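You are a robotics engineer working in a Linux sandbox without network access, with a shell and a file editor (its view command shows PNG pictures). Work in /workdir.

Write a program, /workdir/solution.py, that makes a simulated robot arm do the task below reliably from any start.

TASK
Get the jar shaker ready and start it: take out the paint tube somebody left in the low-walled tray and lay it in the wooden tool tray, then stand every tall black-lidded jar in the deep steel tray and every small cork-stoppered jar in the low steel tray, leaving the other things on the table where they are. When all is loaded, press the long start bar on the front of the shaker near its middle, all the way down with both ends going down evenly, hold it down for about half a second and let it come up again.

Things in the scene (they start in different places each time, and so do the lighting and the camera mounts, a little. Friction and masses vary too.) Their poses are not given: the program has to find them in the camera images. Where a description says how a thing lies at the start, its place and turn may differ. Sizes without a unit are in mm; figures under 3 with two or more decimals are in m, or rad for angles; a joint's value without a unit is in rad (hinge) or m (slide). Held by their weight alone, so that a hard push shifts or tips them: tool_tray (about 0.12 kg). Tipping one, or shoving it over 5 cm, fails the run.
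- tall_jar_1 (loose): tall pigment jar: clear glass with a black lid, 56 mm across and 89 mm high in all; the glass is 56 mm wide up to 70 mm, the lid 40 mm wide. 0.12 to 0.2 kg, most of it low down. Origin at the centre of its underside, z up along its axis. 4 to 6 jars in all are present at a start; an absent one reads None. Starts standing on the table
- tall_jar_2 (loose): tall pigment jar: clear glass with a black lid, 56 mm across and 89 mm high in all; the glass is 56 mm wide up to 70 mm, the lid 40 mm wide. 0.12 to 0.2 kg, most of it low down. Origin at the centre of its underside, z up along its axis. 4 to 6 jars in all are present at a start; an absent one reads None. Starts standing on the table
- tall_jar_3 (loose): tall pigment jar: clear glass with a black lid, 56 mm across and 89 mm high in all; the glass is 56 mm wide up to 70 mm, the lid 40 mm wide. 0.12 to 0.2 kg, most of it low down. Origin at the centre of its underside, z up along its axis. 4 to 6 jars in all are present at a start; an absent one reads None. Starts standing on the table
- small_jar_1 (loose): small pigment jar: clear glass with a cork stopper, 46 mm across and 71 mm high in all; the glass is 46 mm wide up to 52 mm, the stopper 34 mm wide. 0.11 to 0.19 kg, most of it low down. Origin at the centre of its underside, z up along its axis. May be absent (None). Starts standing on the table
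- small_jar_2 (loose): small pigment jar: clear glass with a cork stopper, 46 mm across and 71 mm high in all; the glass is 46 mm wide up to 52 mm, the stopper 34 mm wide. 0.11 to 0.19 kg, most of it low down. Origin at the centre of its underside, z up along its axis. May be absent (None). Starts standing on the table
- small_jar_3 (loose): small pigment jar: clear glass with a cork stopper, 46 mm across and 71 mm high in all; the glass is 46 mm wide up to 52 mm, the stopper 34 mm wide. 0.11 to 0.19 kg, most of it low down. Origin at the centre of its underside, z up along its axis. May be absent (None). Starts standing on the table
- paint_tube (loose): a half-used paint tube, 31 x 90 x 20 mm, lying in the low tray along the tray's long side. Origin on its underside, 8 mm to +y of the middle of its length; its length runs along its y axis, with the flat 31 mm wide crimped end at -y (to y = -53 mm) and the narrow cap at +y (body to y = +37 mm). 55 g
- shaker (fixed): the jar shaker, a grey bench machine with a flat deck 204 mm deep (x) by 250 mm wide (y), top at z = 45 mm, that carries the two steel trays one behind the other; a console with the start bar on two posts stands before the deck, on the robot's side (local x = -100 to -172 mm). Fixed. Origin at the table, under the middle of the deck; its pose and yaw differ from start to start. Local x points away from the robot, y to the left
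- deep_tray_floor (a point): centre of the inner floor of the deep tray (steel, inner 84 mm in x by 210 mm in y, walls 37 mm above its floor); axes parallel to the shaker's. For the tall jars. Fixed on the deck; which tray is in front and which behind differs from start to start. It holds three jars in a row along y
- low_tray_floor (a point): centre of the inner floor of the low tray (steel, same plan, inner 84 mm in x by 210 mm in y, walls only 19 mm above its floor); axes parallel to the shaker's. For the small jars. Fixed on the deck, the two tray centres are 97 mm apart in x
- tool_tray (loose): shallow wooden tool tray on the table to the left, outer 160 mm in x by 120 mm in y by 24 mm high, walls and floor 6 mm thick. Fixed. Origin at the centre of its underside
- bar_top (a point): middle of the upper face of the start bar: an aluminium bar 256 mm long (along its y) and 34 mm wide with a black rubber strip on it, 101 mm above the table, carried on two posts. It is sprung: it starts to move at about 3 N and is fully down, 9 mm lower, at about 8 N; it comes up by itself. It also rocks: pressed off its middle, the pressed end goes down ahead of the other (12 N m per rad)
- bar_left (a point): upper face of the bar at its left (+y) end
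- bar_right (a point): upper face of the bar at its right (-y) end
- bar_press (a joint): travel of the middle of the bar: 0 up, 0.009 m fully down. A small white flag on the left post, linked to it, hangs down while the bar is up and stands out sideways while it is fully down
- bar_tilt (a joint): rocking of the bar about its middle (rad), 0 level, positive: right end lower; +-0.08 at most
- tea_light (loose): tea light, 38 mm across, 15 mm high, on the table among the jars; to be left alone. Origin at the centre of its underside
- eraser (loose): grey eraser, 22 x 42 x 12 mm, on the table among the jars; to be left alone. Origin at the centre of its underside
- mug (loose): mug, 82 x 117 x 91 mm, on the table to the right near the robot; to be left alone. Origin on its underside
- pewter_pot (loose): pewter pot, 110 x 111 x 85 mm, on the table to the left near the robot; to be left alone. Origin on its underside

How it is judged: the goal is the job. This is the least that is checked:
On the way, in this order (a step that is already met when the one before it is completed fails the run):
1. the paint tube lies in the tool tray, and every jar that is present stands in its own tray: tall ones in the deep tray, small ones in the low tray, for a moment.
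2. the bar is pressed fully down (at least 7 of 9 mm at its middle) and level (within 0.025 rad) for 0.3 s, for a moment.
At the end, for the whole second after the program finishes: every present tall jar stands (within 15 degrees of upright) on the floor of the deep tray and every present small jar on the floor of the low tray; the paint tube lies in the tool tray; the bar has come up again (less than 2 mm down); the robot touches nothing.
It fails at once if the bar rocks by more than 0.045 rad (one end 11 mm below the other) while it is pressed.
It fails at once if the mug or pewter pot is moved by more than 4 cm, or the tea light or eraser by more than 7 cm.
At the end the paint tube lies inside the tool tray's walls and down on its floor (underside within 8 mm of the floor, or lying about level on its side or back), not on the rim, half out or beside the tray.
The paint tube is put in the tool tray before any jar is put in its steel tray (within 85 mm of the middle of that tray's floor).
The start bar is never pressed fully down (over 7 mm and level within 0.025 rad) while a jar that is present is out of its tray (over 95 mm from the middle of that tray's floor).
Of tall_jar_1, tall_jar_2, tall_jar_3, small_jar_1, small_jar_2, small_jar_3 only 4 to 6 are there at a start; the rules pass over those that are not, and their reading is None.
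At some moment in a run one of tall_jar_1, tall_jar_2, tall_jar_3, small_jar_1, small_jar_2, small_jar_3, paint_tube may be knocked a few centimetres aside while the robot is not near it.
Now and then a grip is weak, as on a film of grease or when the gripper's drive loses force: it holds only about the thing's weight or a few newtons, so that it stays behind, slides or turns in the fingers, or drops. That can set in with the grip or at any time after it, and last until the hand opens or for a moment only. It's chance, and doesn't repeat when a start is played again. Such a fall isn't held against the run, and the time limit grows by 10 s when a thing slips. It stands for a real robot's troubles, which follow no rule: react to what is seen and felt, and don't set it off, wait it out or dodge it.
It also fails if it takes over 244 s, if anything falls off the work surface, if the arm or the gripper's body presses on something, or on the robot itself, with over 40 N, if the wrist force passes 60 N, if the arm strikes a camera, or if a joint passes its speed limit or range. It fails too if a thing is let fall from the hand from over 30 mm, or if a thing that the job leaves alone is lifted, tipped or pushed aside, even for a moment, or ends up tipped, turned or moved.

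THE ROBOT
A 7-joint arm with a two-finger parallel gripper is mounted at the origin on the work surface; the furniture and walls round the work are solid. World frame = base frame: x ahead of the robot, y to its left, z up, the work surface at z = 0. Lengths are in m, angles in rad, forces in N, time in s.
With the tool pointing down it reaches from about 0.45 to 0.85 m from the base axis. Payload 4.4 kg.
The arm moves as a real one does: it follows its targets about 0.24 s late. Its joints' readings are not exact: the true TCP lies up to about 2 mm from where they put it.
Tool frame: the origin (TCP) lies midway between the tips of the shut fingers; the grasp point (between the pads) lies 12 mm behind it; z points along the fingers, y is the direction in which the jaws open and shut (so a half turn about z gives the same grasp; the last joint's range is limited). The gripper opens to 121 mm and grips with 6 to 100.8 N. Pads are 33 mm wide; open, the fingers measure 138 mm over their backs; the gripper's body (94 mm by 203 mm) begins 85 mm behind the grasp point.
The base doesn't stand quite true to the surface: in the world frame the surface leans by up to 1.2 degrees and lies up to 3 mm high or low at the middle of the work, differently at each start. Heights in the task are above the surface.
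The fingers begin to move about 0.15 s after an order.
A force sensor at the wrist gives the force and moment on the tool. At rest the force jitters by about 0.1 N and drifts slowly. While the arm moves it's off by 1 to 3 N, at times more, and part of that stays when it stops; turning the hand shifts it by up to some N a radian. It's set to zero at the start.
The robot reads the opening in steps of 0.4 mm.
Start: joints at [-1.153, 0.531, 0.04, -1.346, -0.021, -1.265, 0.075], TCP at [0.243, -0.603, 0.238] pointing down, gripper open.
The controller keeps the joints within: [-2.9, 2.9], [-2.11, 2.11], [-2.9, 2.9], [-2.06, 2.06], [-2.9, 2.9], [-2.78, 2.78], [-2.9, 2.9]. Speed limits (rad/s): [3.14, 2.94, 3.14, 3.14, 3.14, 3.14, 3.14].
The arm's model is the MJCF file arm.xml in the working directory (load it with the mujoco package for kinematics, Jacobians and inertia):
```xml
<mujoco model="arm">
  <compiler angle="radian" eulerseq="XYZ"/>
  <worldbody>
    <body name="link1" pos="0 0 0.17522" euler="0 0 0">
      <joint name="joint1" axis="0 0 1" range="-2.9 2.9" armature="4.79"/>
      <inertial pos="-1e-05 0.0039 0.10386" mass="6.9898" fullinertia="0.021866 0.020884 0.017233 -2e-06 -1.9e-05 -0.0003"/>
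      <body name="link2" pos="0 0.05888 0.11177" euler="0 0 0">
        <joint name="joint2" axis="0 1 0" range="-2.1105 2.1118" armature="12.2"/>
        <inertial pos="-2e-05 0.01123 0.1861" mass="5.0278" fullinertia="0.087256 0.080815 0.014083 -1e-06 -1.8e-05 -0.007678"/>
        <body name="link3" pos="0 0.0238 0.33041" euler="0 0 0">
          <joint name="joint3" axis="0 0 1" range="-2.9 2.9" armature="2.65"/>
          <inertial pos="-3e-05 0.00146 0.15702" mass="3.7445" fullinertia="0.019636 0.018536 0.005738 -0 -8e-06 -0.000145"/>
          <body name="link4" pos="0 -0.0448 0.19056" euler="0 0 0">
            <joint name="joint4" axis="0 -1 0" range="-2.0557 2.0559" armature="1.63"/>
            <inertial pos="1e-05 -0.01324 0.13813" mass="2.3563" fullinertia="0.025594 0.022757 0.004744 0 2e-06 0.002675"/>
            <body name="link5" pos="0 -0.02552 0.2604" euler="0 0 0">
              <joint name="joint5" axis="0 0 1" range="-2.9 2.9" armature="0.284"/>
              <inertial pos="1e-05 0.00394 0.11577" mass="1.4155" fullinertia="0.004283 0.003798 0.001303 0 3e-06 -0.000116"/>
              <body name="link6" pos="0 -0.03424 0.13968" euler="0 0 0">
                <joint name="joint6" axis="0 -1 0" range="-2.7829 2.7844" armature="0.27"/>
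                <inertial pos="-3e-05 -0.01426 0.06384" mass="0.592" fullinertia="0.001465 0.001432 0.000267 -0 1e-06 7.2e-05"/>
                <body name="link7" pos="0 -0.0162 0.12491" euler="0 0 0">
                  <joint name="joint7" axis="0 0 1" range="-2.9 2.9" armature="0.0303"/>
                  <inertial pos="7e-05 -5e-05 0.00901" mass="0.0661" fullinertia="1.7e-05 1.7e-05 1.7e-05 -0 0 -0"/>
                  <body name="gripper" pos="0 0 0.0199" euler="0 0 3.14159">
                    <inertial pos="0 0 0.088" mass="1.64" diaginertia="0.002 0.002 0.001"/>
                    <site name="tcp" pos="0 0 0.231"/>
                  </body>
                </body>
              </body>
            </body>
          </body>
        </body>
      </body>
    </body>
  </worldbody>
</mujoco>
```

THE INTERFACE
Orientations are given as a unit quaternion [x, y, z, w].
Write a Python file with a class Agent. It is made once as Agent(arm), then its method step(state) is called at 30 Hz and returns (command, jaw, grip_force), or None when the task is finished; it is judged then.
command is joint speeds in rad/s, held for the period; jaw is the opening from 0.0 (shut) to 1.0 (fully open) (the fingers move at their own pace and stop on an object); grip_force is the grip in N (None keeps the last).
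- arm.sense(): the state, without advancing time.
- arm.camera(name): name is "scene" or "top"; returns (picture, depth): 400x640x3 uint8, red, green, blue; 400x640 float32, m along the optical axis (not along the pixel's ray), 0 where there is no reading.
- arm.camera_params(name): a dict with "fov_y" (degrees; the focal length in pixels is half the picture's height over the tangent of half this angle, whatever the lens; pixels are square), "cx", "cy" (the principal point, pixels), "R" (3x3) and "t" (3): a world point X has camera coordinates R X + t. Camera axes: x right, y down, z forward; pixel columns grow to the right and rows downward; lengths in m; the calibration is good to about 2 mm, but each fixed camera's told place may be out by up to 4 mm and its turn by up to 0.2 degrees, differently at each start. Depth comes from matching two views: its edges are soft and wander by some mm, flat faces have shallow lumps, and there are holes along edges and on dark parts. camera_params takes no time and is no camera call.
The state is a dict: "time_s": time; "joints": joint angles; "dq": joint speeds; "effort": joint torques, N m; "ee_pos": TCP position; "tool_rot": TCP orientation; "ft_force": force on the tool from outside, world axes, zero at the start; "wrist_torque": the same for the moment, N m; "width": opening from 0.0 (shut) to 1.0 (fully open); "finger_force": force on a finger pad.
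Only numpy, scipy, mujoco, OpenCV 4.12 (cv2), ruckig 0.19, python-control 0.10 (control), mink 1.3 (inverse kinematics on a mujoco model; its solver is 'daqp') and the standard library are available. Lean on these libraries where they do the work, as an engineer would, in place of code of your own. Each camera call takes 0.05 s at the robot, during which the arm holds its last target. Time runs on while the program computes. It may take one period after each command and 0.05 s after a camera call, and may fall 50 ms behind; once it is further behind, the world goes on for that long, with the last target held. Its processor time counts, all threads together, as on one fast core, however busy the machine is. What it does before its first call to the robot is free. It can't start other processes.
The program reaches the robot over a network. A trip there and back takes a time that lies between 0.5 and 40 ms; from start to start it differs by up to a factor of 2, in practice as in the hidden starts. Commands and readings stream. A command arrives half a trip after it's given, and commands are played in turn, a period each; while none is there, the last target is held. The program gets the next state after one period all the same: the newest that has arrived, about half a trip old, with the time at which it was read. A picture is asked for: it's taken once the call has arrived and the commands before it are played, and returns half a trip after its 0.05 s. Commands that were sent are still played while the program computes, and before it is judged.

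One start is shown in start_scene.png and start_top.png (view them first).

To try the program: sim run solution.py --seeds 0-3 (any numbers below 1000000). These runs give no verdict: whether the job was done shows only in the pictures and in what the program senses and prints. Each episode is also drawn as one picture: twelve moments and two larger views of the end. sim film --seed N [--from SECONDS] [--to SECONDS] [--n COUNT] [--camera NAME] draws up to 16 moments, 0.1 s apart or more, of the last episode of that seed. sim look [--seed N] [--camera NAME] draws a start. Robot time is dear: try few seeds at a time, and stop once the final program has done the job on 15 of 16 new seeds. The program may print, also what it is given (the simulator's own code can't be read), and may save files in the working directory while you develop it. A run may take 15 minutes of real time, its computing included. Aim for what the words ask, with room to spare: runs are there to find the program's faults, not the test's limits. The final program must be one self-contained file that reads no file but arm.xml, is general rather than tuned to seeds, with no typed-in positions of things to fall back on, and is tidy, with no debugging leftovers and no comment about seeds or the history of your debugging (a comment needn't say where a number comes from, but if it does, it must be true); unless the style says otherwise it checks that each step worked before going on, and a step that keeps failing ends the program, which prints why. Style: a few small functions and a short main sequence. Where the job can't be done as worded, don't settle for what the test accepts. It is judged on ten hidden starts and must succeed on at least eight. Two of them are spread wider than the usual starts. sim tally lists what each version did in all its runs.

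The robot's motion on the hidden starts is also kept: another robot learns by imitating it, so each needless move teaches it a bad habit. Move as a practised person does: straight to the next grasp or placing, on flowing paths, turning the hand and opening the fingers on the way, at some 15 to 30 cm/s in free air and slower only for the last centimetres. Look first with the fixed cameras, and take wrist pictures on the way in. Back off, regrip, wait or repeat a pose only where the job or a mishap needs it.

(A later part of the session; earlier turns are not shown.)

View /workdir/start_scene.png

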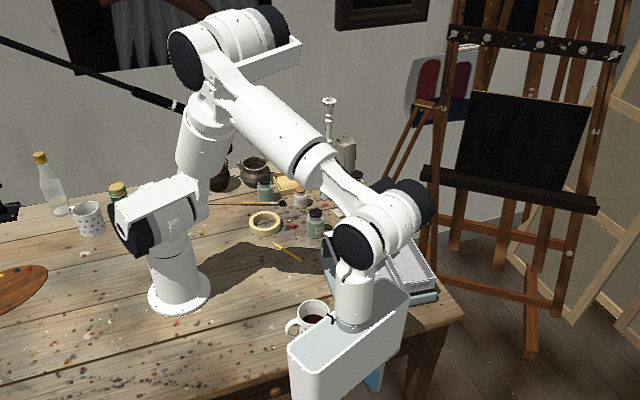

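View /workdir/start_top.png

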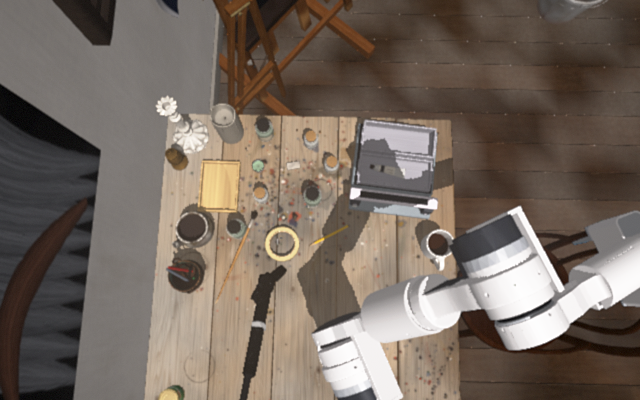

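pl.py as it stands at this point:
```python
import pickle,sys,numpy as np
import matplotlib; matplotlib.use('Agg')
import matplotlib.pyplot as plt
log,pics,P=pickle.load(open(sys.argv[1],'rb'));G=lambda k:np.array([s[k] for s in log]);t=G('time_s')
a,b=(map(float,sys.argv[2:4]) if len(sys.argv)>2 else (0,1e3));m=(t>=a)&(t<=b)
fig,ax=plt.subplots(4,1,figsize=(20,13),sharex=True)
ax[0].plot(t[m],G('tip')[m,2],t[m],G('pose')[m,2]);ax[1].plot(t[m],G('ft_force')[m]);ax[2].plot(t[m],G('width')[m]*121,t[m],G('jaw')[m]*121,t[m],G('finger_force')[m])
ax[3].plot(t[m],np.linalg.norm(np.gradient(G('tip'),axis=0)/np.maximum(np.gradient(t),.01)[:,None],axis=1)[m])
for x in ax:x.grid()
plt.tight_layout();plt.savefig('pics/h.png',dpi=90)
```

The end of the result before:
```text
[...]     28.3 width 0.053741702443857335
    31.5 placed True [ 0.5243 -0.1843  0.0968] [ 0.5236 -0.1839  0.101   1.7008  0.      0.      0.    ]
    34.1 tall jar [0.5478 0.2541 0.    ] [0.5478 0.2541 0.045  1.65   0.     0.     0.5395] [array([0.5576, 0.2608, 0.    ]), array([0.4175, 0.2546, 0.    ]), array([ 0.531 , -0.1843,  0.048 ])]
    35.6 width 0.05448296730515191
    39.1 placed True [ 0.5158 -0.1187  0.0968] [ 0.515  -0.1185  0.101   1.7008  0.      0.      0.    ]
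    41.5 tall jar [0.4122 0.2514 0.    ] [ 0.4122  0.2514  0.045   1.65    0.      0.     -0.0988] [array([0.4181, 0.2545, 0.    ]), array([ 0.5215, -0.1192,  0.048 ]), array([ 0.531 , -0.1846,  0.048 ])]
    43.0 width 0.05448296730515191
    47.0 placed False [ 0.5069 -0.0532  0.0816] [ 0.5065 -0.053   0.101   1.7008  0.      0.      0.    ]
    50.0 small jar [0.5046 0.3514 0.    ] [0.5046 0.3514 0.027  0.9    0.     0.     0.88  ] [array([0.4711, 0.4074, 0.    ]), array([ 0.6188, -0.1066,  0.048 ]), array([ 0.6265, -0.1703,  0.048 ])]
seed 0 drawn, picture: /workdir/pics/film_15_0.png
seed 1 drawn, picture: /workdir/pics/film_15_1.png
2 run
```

```bash
cd /workdir; python pl.py runs/e4902e.pkl; cp pics/h.png pics/h0.png; sim film --seed 1 --from 42.5 --to 50.5 --n 16 --camera scene
```

View /workdir/pics/h0.png

View /workdir/pics/film_15_0.png

View /workdir/pics/film_15_1.png

```text
picture: /workdir/pics/part_0_1.png
```

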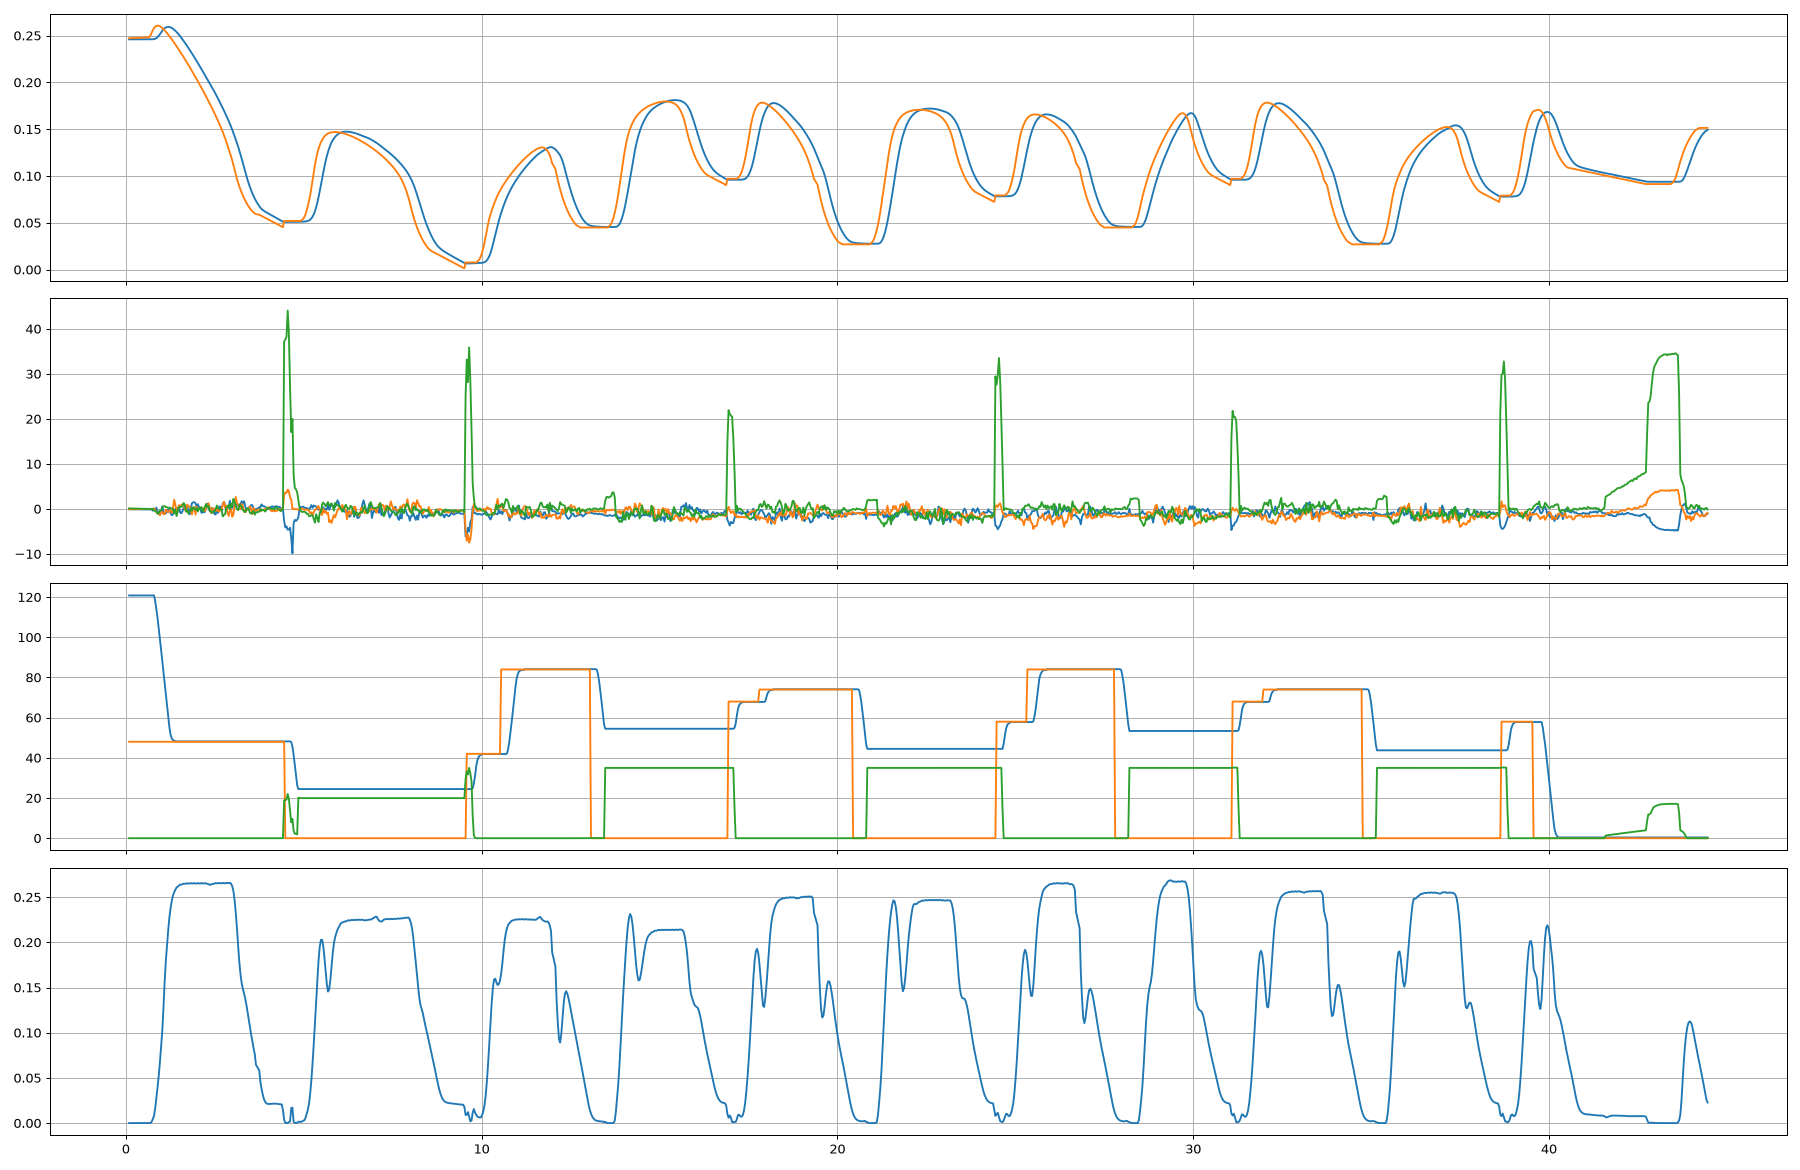

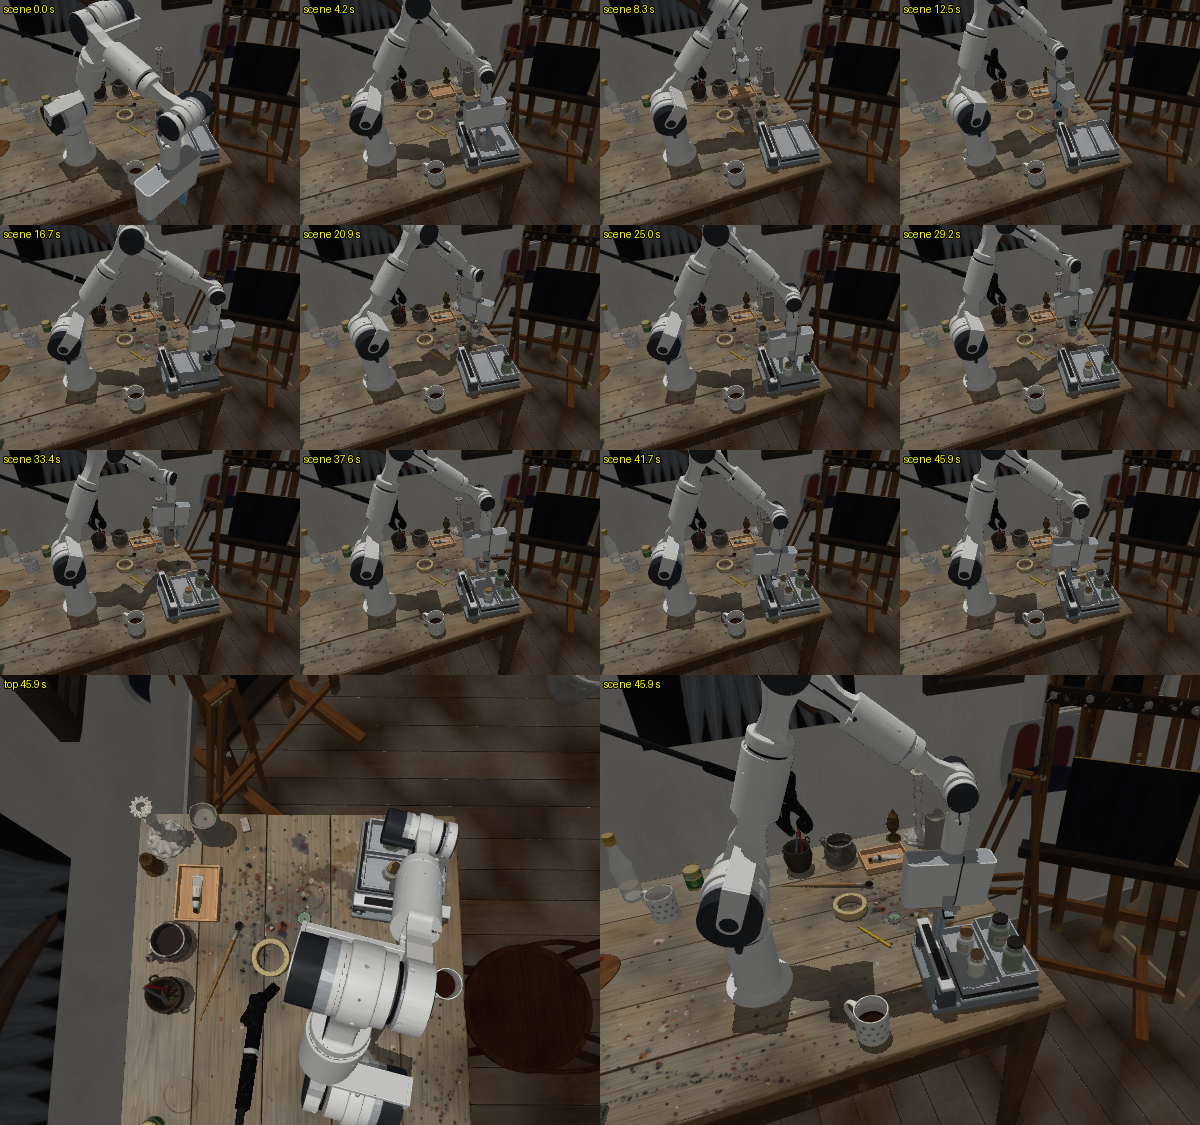

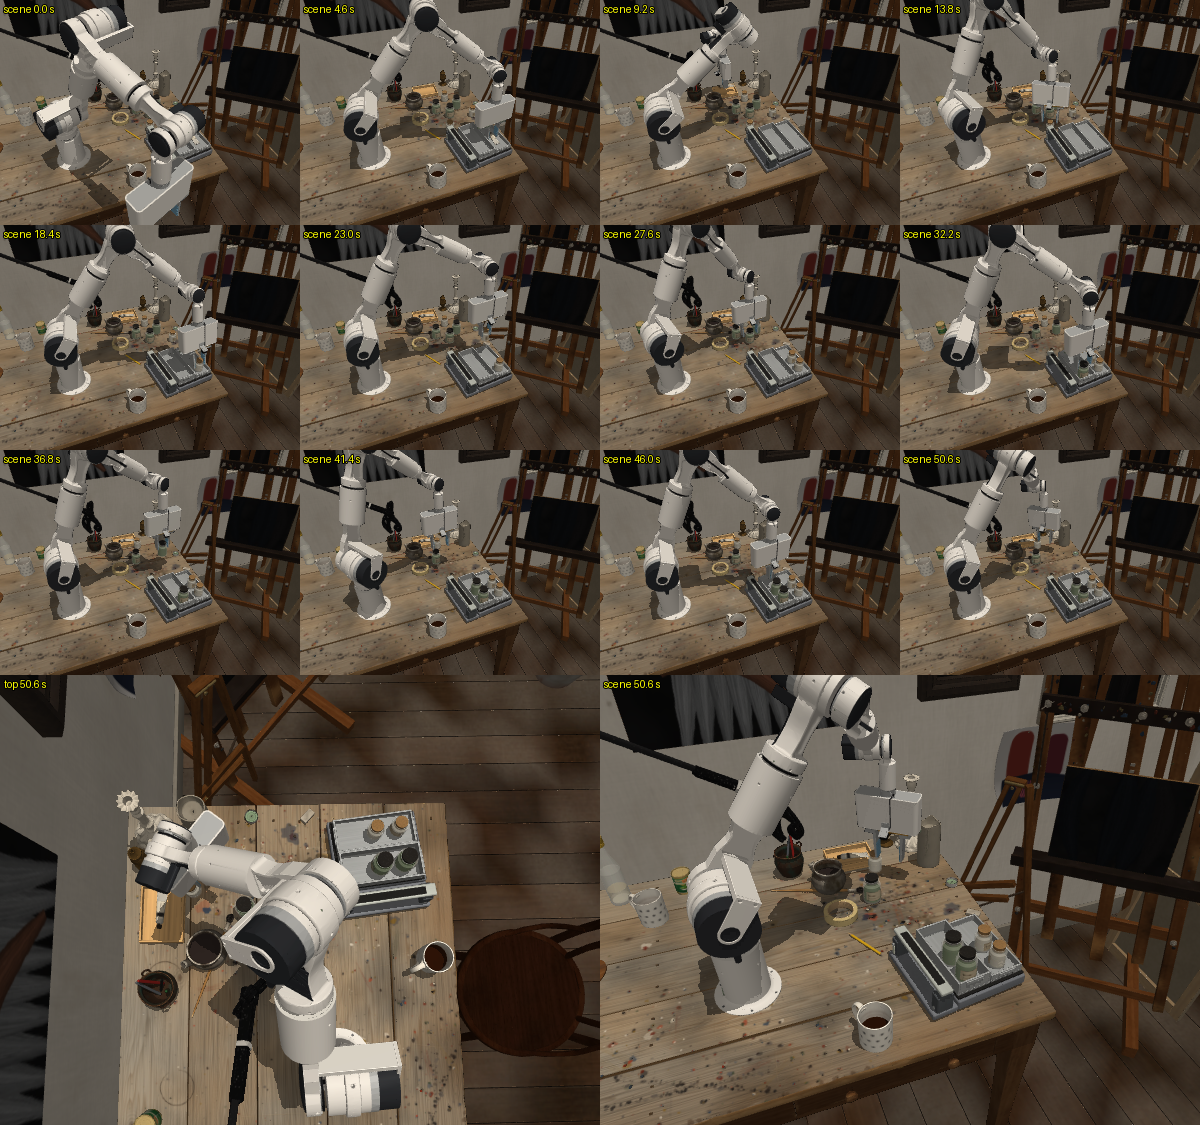

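```bash
cd /workdir; python - <<'E'
import pickle,numpy as np,cv2
np.set_printoptions(precision=2,suppress=True,linewidth=200)
log,pics,P=pickle.load(open('runs/e4902e.pkl','rb'))
for a,b,st in((4.3,4.95,1),(16.8,17.3,1),(41.3,43.9,2)):
  for s in [s for s in log if a<s['time_s']<b][::st]:print(round(s['time_s'],2),round(s['tip'][2]*1e3,2),round(s['pose'][2]*1e3,2),s['ft_force'],s['wrist_torque'],round(s['finger_force'],1))
  print()
print(np.sort([s['cpu'] for s in log])[-20:]*1e3)
ims=[cv2.resize(p[2][0][110:310,250:470,::-1],None,fx=2.3,fy=2.3,interpolation=cv2.INTER_CUBIC) for p in pics[2:8]]
cv2.imwrite('pics/s.png',np.vstack([np.hstack(ims[:3]),np.hstack(ims[3:])]))
E
```

View /workdir/pics/s.png

View /workdir/pics/part_0_1.png

```text
4.32 53.32 47.33 [ 0.44 -0.02 -0.15] [-0.03  0.03 -0.  ] 0.0
4.35 52.62 46.67 [ 0.31 -0.47 -0.48] [-0.02  0.   -0.  ] 0.0
4.38 51.94 46.0 [-0.23  0.08 -0.18] [-0.02  0.   -0.01] 0.0
4.42 51.25 45.33 [-0.08  0.11 -0.1 ] [-0.03 -0.01 -0.01] 0.0
4.45 50.99 51.99 [-2.68  3.1  37.17] [ 0.96  1.87 -0.07] 18.9
4.48 50.99 51.99 [-4.12  3.71 37.62] [ 1.13  2.2  -0.08] 19.0
4.52 50.98 51.99 [-3.87  3.57 38.26] [ 1.14  2.14 -0.09] 19.2
4.55 50.97 51.99 [-4.6   4.32 44.07] [ 1.32  2.41 -0.1 ] 22.0
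4.58 50.99 51.99 [-4.58  3.96 39.01] [ 1.23  2.35 -0.11] 19.5
4.62 51.05 51.99 [-4.17  2.56 26.93] [ 0.87  1.9  -0.06] 13.5
4.65 51.09 51.99 [-6.46  2.1  17.07] [0.57 2.17 0.01] 7.9
4.68 51.05 51.99 [-9.85 -0.04 19.98] [0.21 2.13 0.06] 9.6
4.72 51.09 51.99 [-3.13  0.07  7.66] [0.06 1.01 0.05] 3.8
4.75 51.1 51.99 [-2.42 -0.05  4.67] [0.06 0.85 0.03] 2.2
4.78 51.1 51.99 [-2.65 -0.08  4.38] [0.05 0.85 0.02] 2.2
4.82 51.1 51.99 [-2.39 -0.05  3.66] [0.03 0.8  0.01] 1.9
4.85 51.12 51.99 [-1.87 -0.18  1.92] [0.01 0.59 0.02] 20.2
4.88 51.15 51.99 [ 0.11 -0.16  0.26] [-0.02  0.1   0.01] 20.0
4.92 51.17 51.99 [ 0.43 -0.02 -0.45] [-0.01  0.01  0.01] 20.0

16.81 98.12 91.67 [-0.79 -1.41 -1.23] [-0.03  0.04  0.01] 35.0
16.84 97.39 91.0 [-0.41 -1.53 -1.39] [-0.02  0.03  0.01] 35.0
16.88 96.66 90.33 [-0.59 -1.68 -1.15] [-0.04  0.05  0.03] 35.0
16.91 96.1 97.1 [-2.4  -0.27 14.69] [ 0.34  0.66 -0.02] 35.0
16.94 96.02 97.1 [-3.02  0.46 21.94] [ 0.48  0.72 -0.  ] 35.0
16.98 96.03 97.1 [-3.7  -0.29 21.1 ] [0.31 0.88 0.  ] 35.0
17.01 96.03 97.1 [-2.86 -0.94 20.73] [0.26 0.88 0.  ] 35.0
17.04 96.03 97.1 [-3.16 -0.56 20.45] [0.28 0.83 0.  ] 35.0
17.07 96.06 97.1 [-3.11 -0.53 15.69] [ 0.26  0.8  -0.  ] 35.0
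17.11 96.11 97.1 [-2.05 -1.41  8.68] [0.06 0.48 0.  ] 15.3
17.14 96.03 97.1 [-1.26 -1.19 -0.68] [-0.01  0.08  0.03] 0.0
17.18 96.08 97.1 [-0.56 -1.89  0.73] [-0.06  0.01  0.01] 0.0
17.21 96.06 98.24 [-0.72 -1.62 -0.34] [-0.04  0.05  0.03] 0.0
17.24 96.06 99.39 [-0.92 -1.89  0.05] [-0.06  0.05  0.01] 0.0
17.27 96.08 101.22 [-0.69 -1.68  0.05] [-0.03  0.03  0.01] 0.0

41.33 105.2 102.6 [-0.54 -1.46  0.24] [-0.08 -0.16  0.01] 0.0
41.39 104.63 102.07 [-0.52 -1.48  0.1 ] [-0.06 -0.15  0.02] 0.0
41.46 104.07 101.53 [-0.54 -1.66 -0.39] [-0.06 -0.15  0.02] 0.0
41.52 103.52 101.0 [-0.97 -1.66  0.04] [-0.06 -0.14  0.01] 0.0
41.59 103.01 100.47 [-0.94 -1.33  2.72] [ 0.08 -0.06  0.  ] 1.3
41.66 102.59 99.93 [-1.2  -0.83  3.05] [0.12 0.   0.01] 1.5
41.73 102.09 99.4 [-1.41 -0.97  3.29] [ 0.15  0.02 -0.  ] 1.7
41.79 101.55 98.87 [-1.56 -0.66  3.88] [0.19 0.03 0.01] 1.8
41.86 100.99 98.33 [-1.61 -0.81  4.19] [0.21 0.01 0.01] 2.0
41.92 100.43 97.8 [-1.09 -0.83  4.61] [0.24 0.05 0.  ] 2.1
41.99 99.88 97.27 [-1.13 -0.42  4.69] [0.28 0.06 0.  ] 2.3
42.06 99.34 96.73 [-0.92 -0.37  5.04] [ 0.32  0.05 -0.  ] 2.5
42.12 98.8 96.2 [-1.15 -0.39  5.33] [ 0.34  0.06 -0.01] 2.6
42.19 98.27 95.67 [-0.88 -0.05  5.5 ] [ 0.38  0.05 -0.  ] 2.8
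42.26 97.76 95.13 [-1.06  0.07  6.05] [ 0.41  0.06 -0.  ] 2.9
42.33 97.24 94.6 [-1.15 -0.14  6.39] [ 0.43  0.09 -0.01] 3.1
42.39 96.73 94.07 [-1.39  0.24  6.67] [ 0.5   0.11 -0.03] 3.2
42.46 96.22 93.53 [-1.4   0.16  6.58] [ 0.5   0.12 -0.02] 3.4
42.52 95.71 93.0 [-1.44  0.26  7.22] [ 0.53  0.14 -0.01] 3.5
42.59 95.2 92.47 [-1.33  0.53  7.58] [ 0.57  0.14 -0.02] 3.6
42.66 94.68 91.93 [-1.11  0.66  7.76] [ 0.6   0.17 -0.03] 3.8
42.73 94.17 91.4 [-1.3   0.81  8.18] [ 0.62  0.15 -0.03] 3.9
42.79 93.92 91.4 [-1.93  2.4  23.61] [ 1.15  0.69 -0.04] 11.8
42.86 93.91 91.4 [-2.86  3.02 25.03] [ 1.22  0.93 -0.06] 12.4
42.92 93.88 91.4 [-3.54  3.35 30.19] [ 1.4   1.2  -0.08] 15.0
42.99 93.87 91.4 [-3.9   3.83 32.08] [ 1.48  1.35 -0.07] 15.9
43.06 93.86 91.4 [-4.24  3.89 33.13] [ 1.55  1.47 -0.09] 16.5
43.12 93.86 91.4 [-4.43  4.13 33.77] [ 1.56  1.51 -0.08] 16.8
43.19 93.86 91.4 [-4.54  4.13 34.1 ] [ 1.58  1.57 -0.11] 16.9
43.26 93.86 91.4 [-4.69  4.1  34.31] [ 1.6   1.59 -0.08] 17.0
43.33 93.86 91.4 [-4.66  4.05 34.13] [ 1.62  1.6  -0.08] 17.1
43.39 93.86 91.4 [-4.74  3.97 34.3 ] [ 1.62  1.6  -0.08] 17.1
43.46 93.85 92.43 [-4.74  4.19 34.47] [ 1.6   1.6  -0.08] 17.1
43.52 93.85 95.3 [-4.83  4.05 34.47] [ 1.61  1.6  -0.1 ] 17.1
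43.59 93.85 101.96 [-4.79  4.23 34.31] [ 1.6   1.6  -0.09] 17.1
43.66 93.91 111.28 [-3.39  2.95 25.51] [ 1.26  1.06 -0.08] 12.6
43.73 94.53 119.68 [0.02 0.63 6.4 ] [ 0.45 -0.27 -0.04] 3.7
43.79 97.7 126.83 [ 0.97 -0.73  4.97] [ 0.24 -0.51 -0.03] 2.6
43.86 103.44 132.89 [ 0.27 -2.35  0.49] [-0.09 -0.39  0.04] 0.3

[   3.87    3.88    3.99   11.17   16.01   17.14   19.1    22.09   22.68   24.02   28.87   30.72   37.31   38.06   40.56   55.83   56.49   57.65   62.28 1045.85]
```

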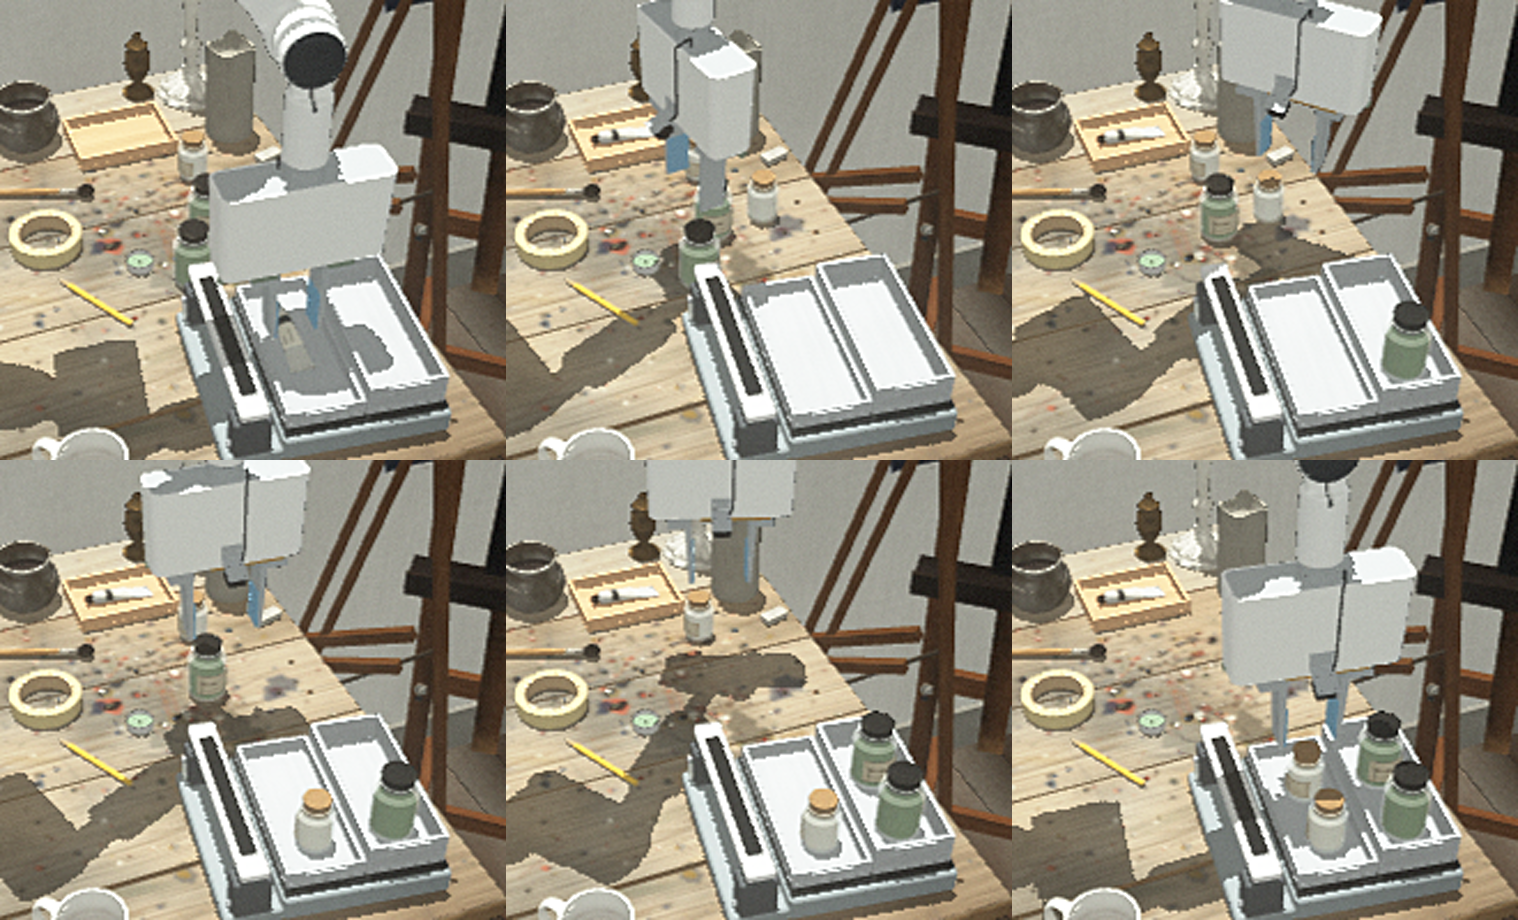

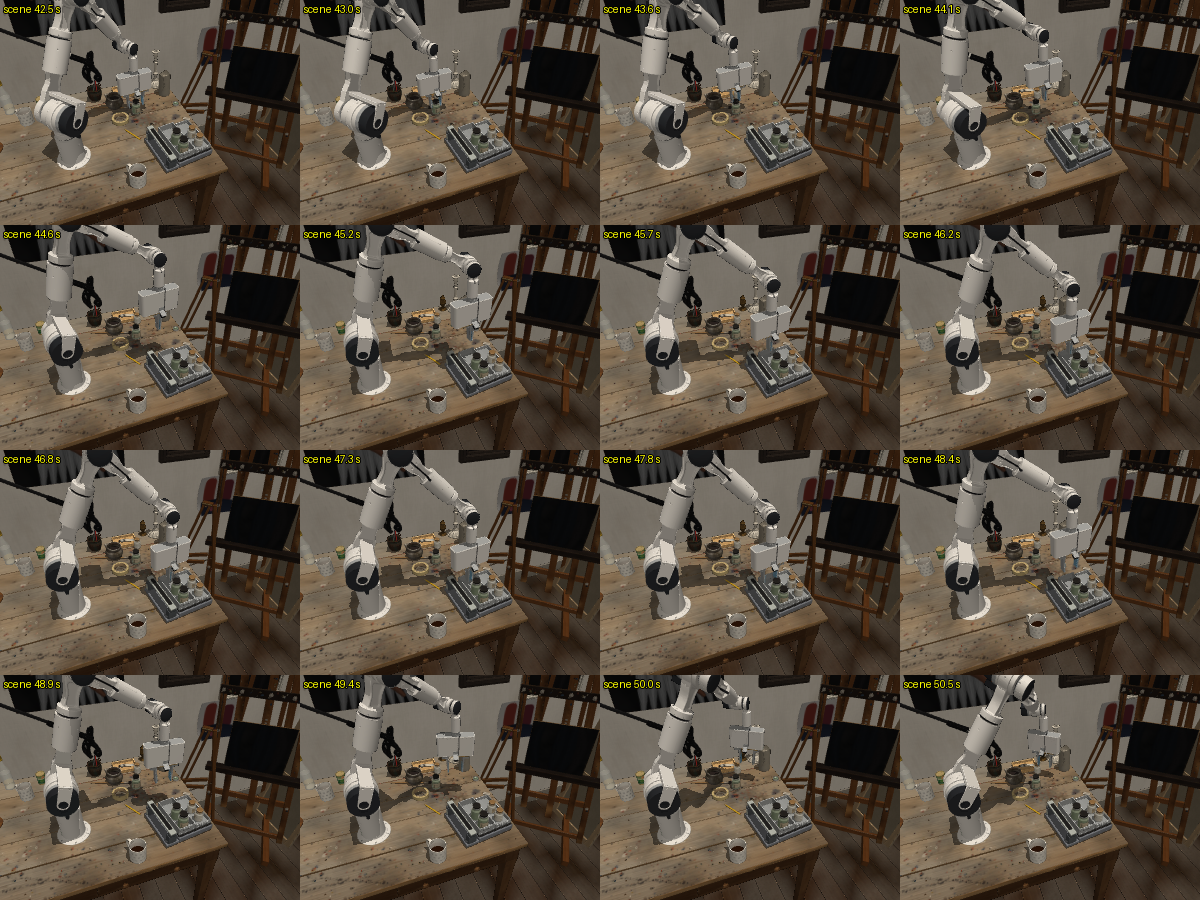

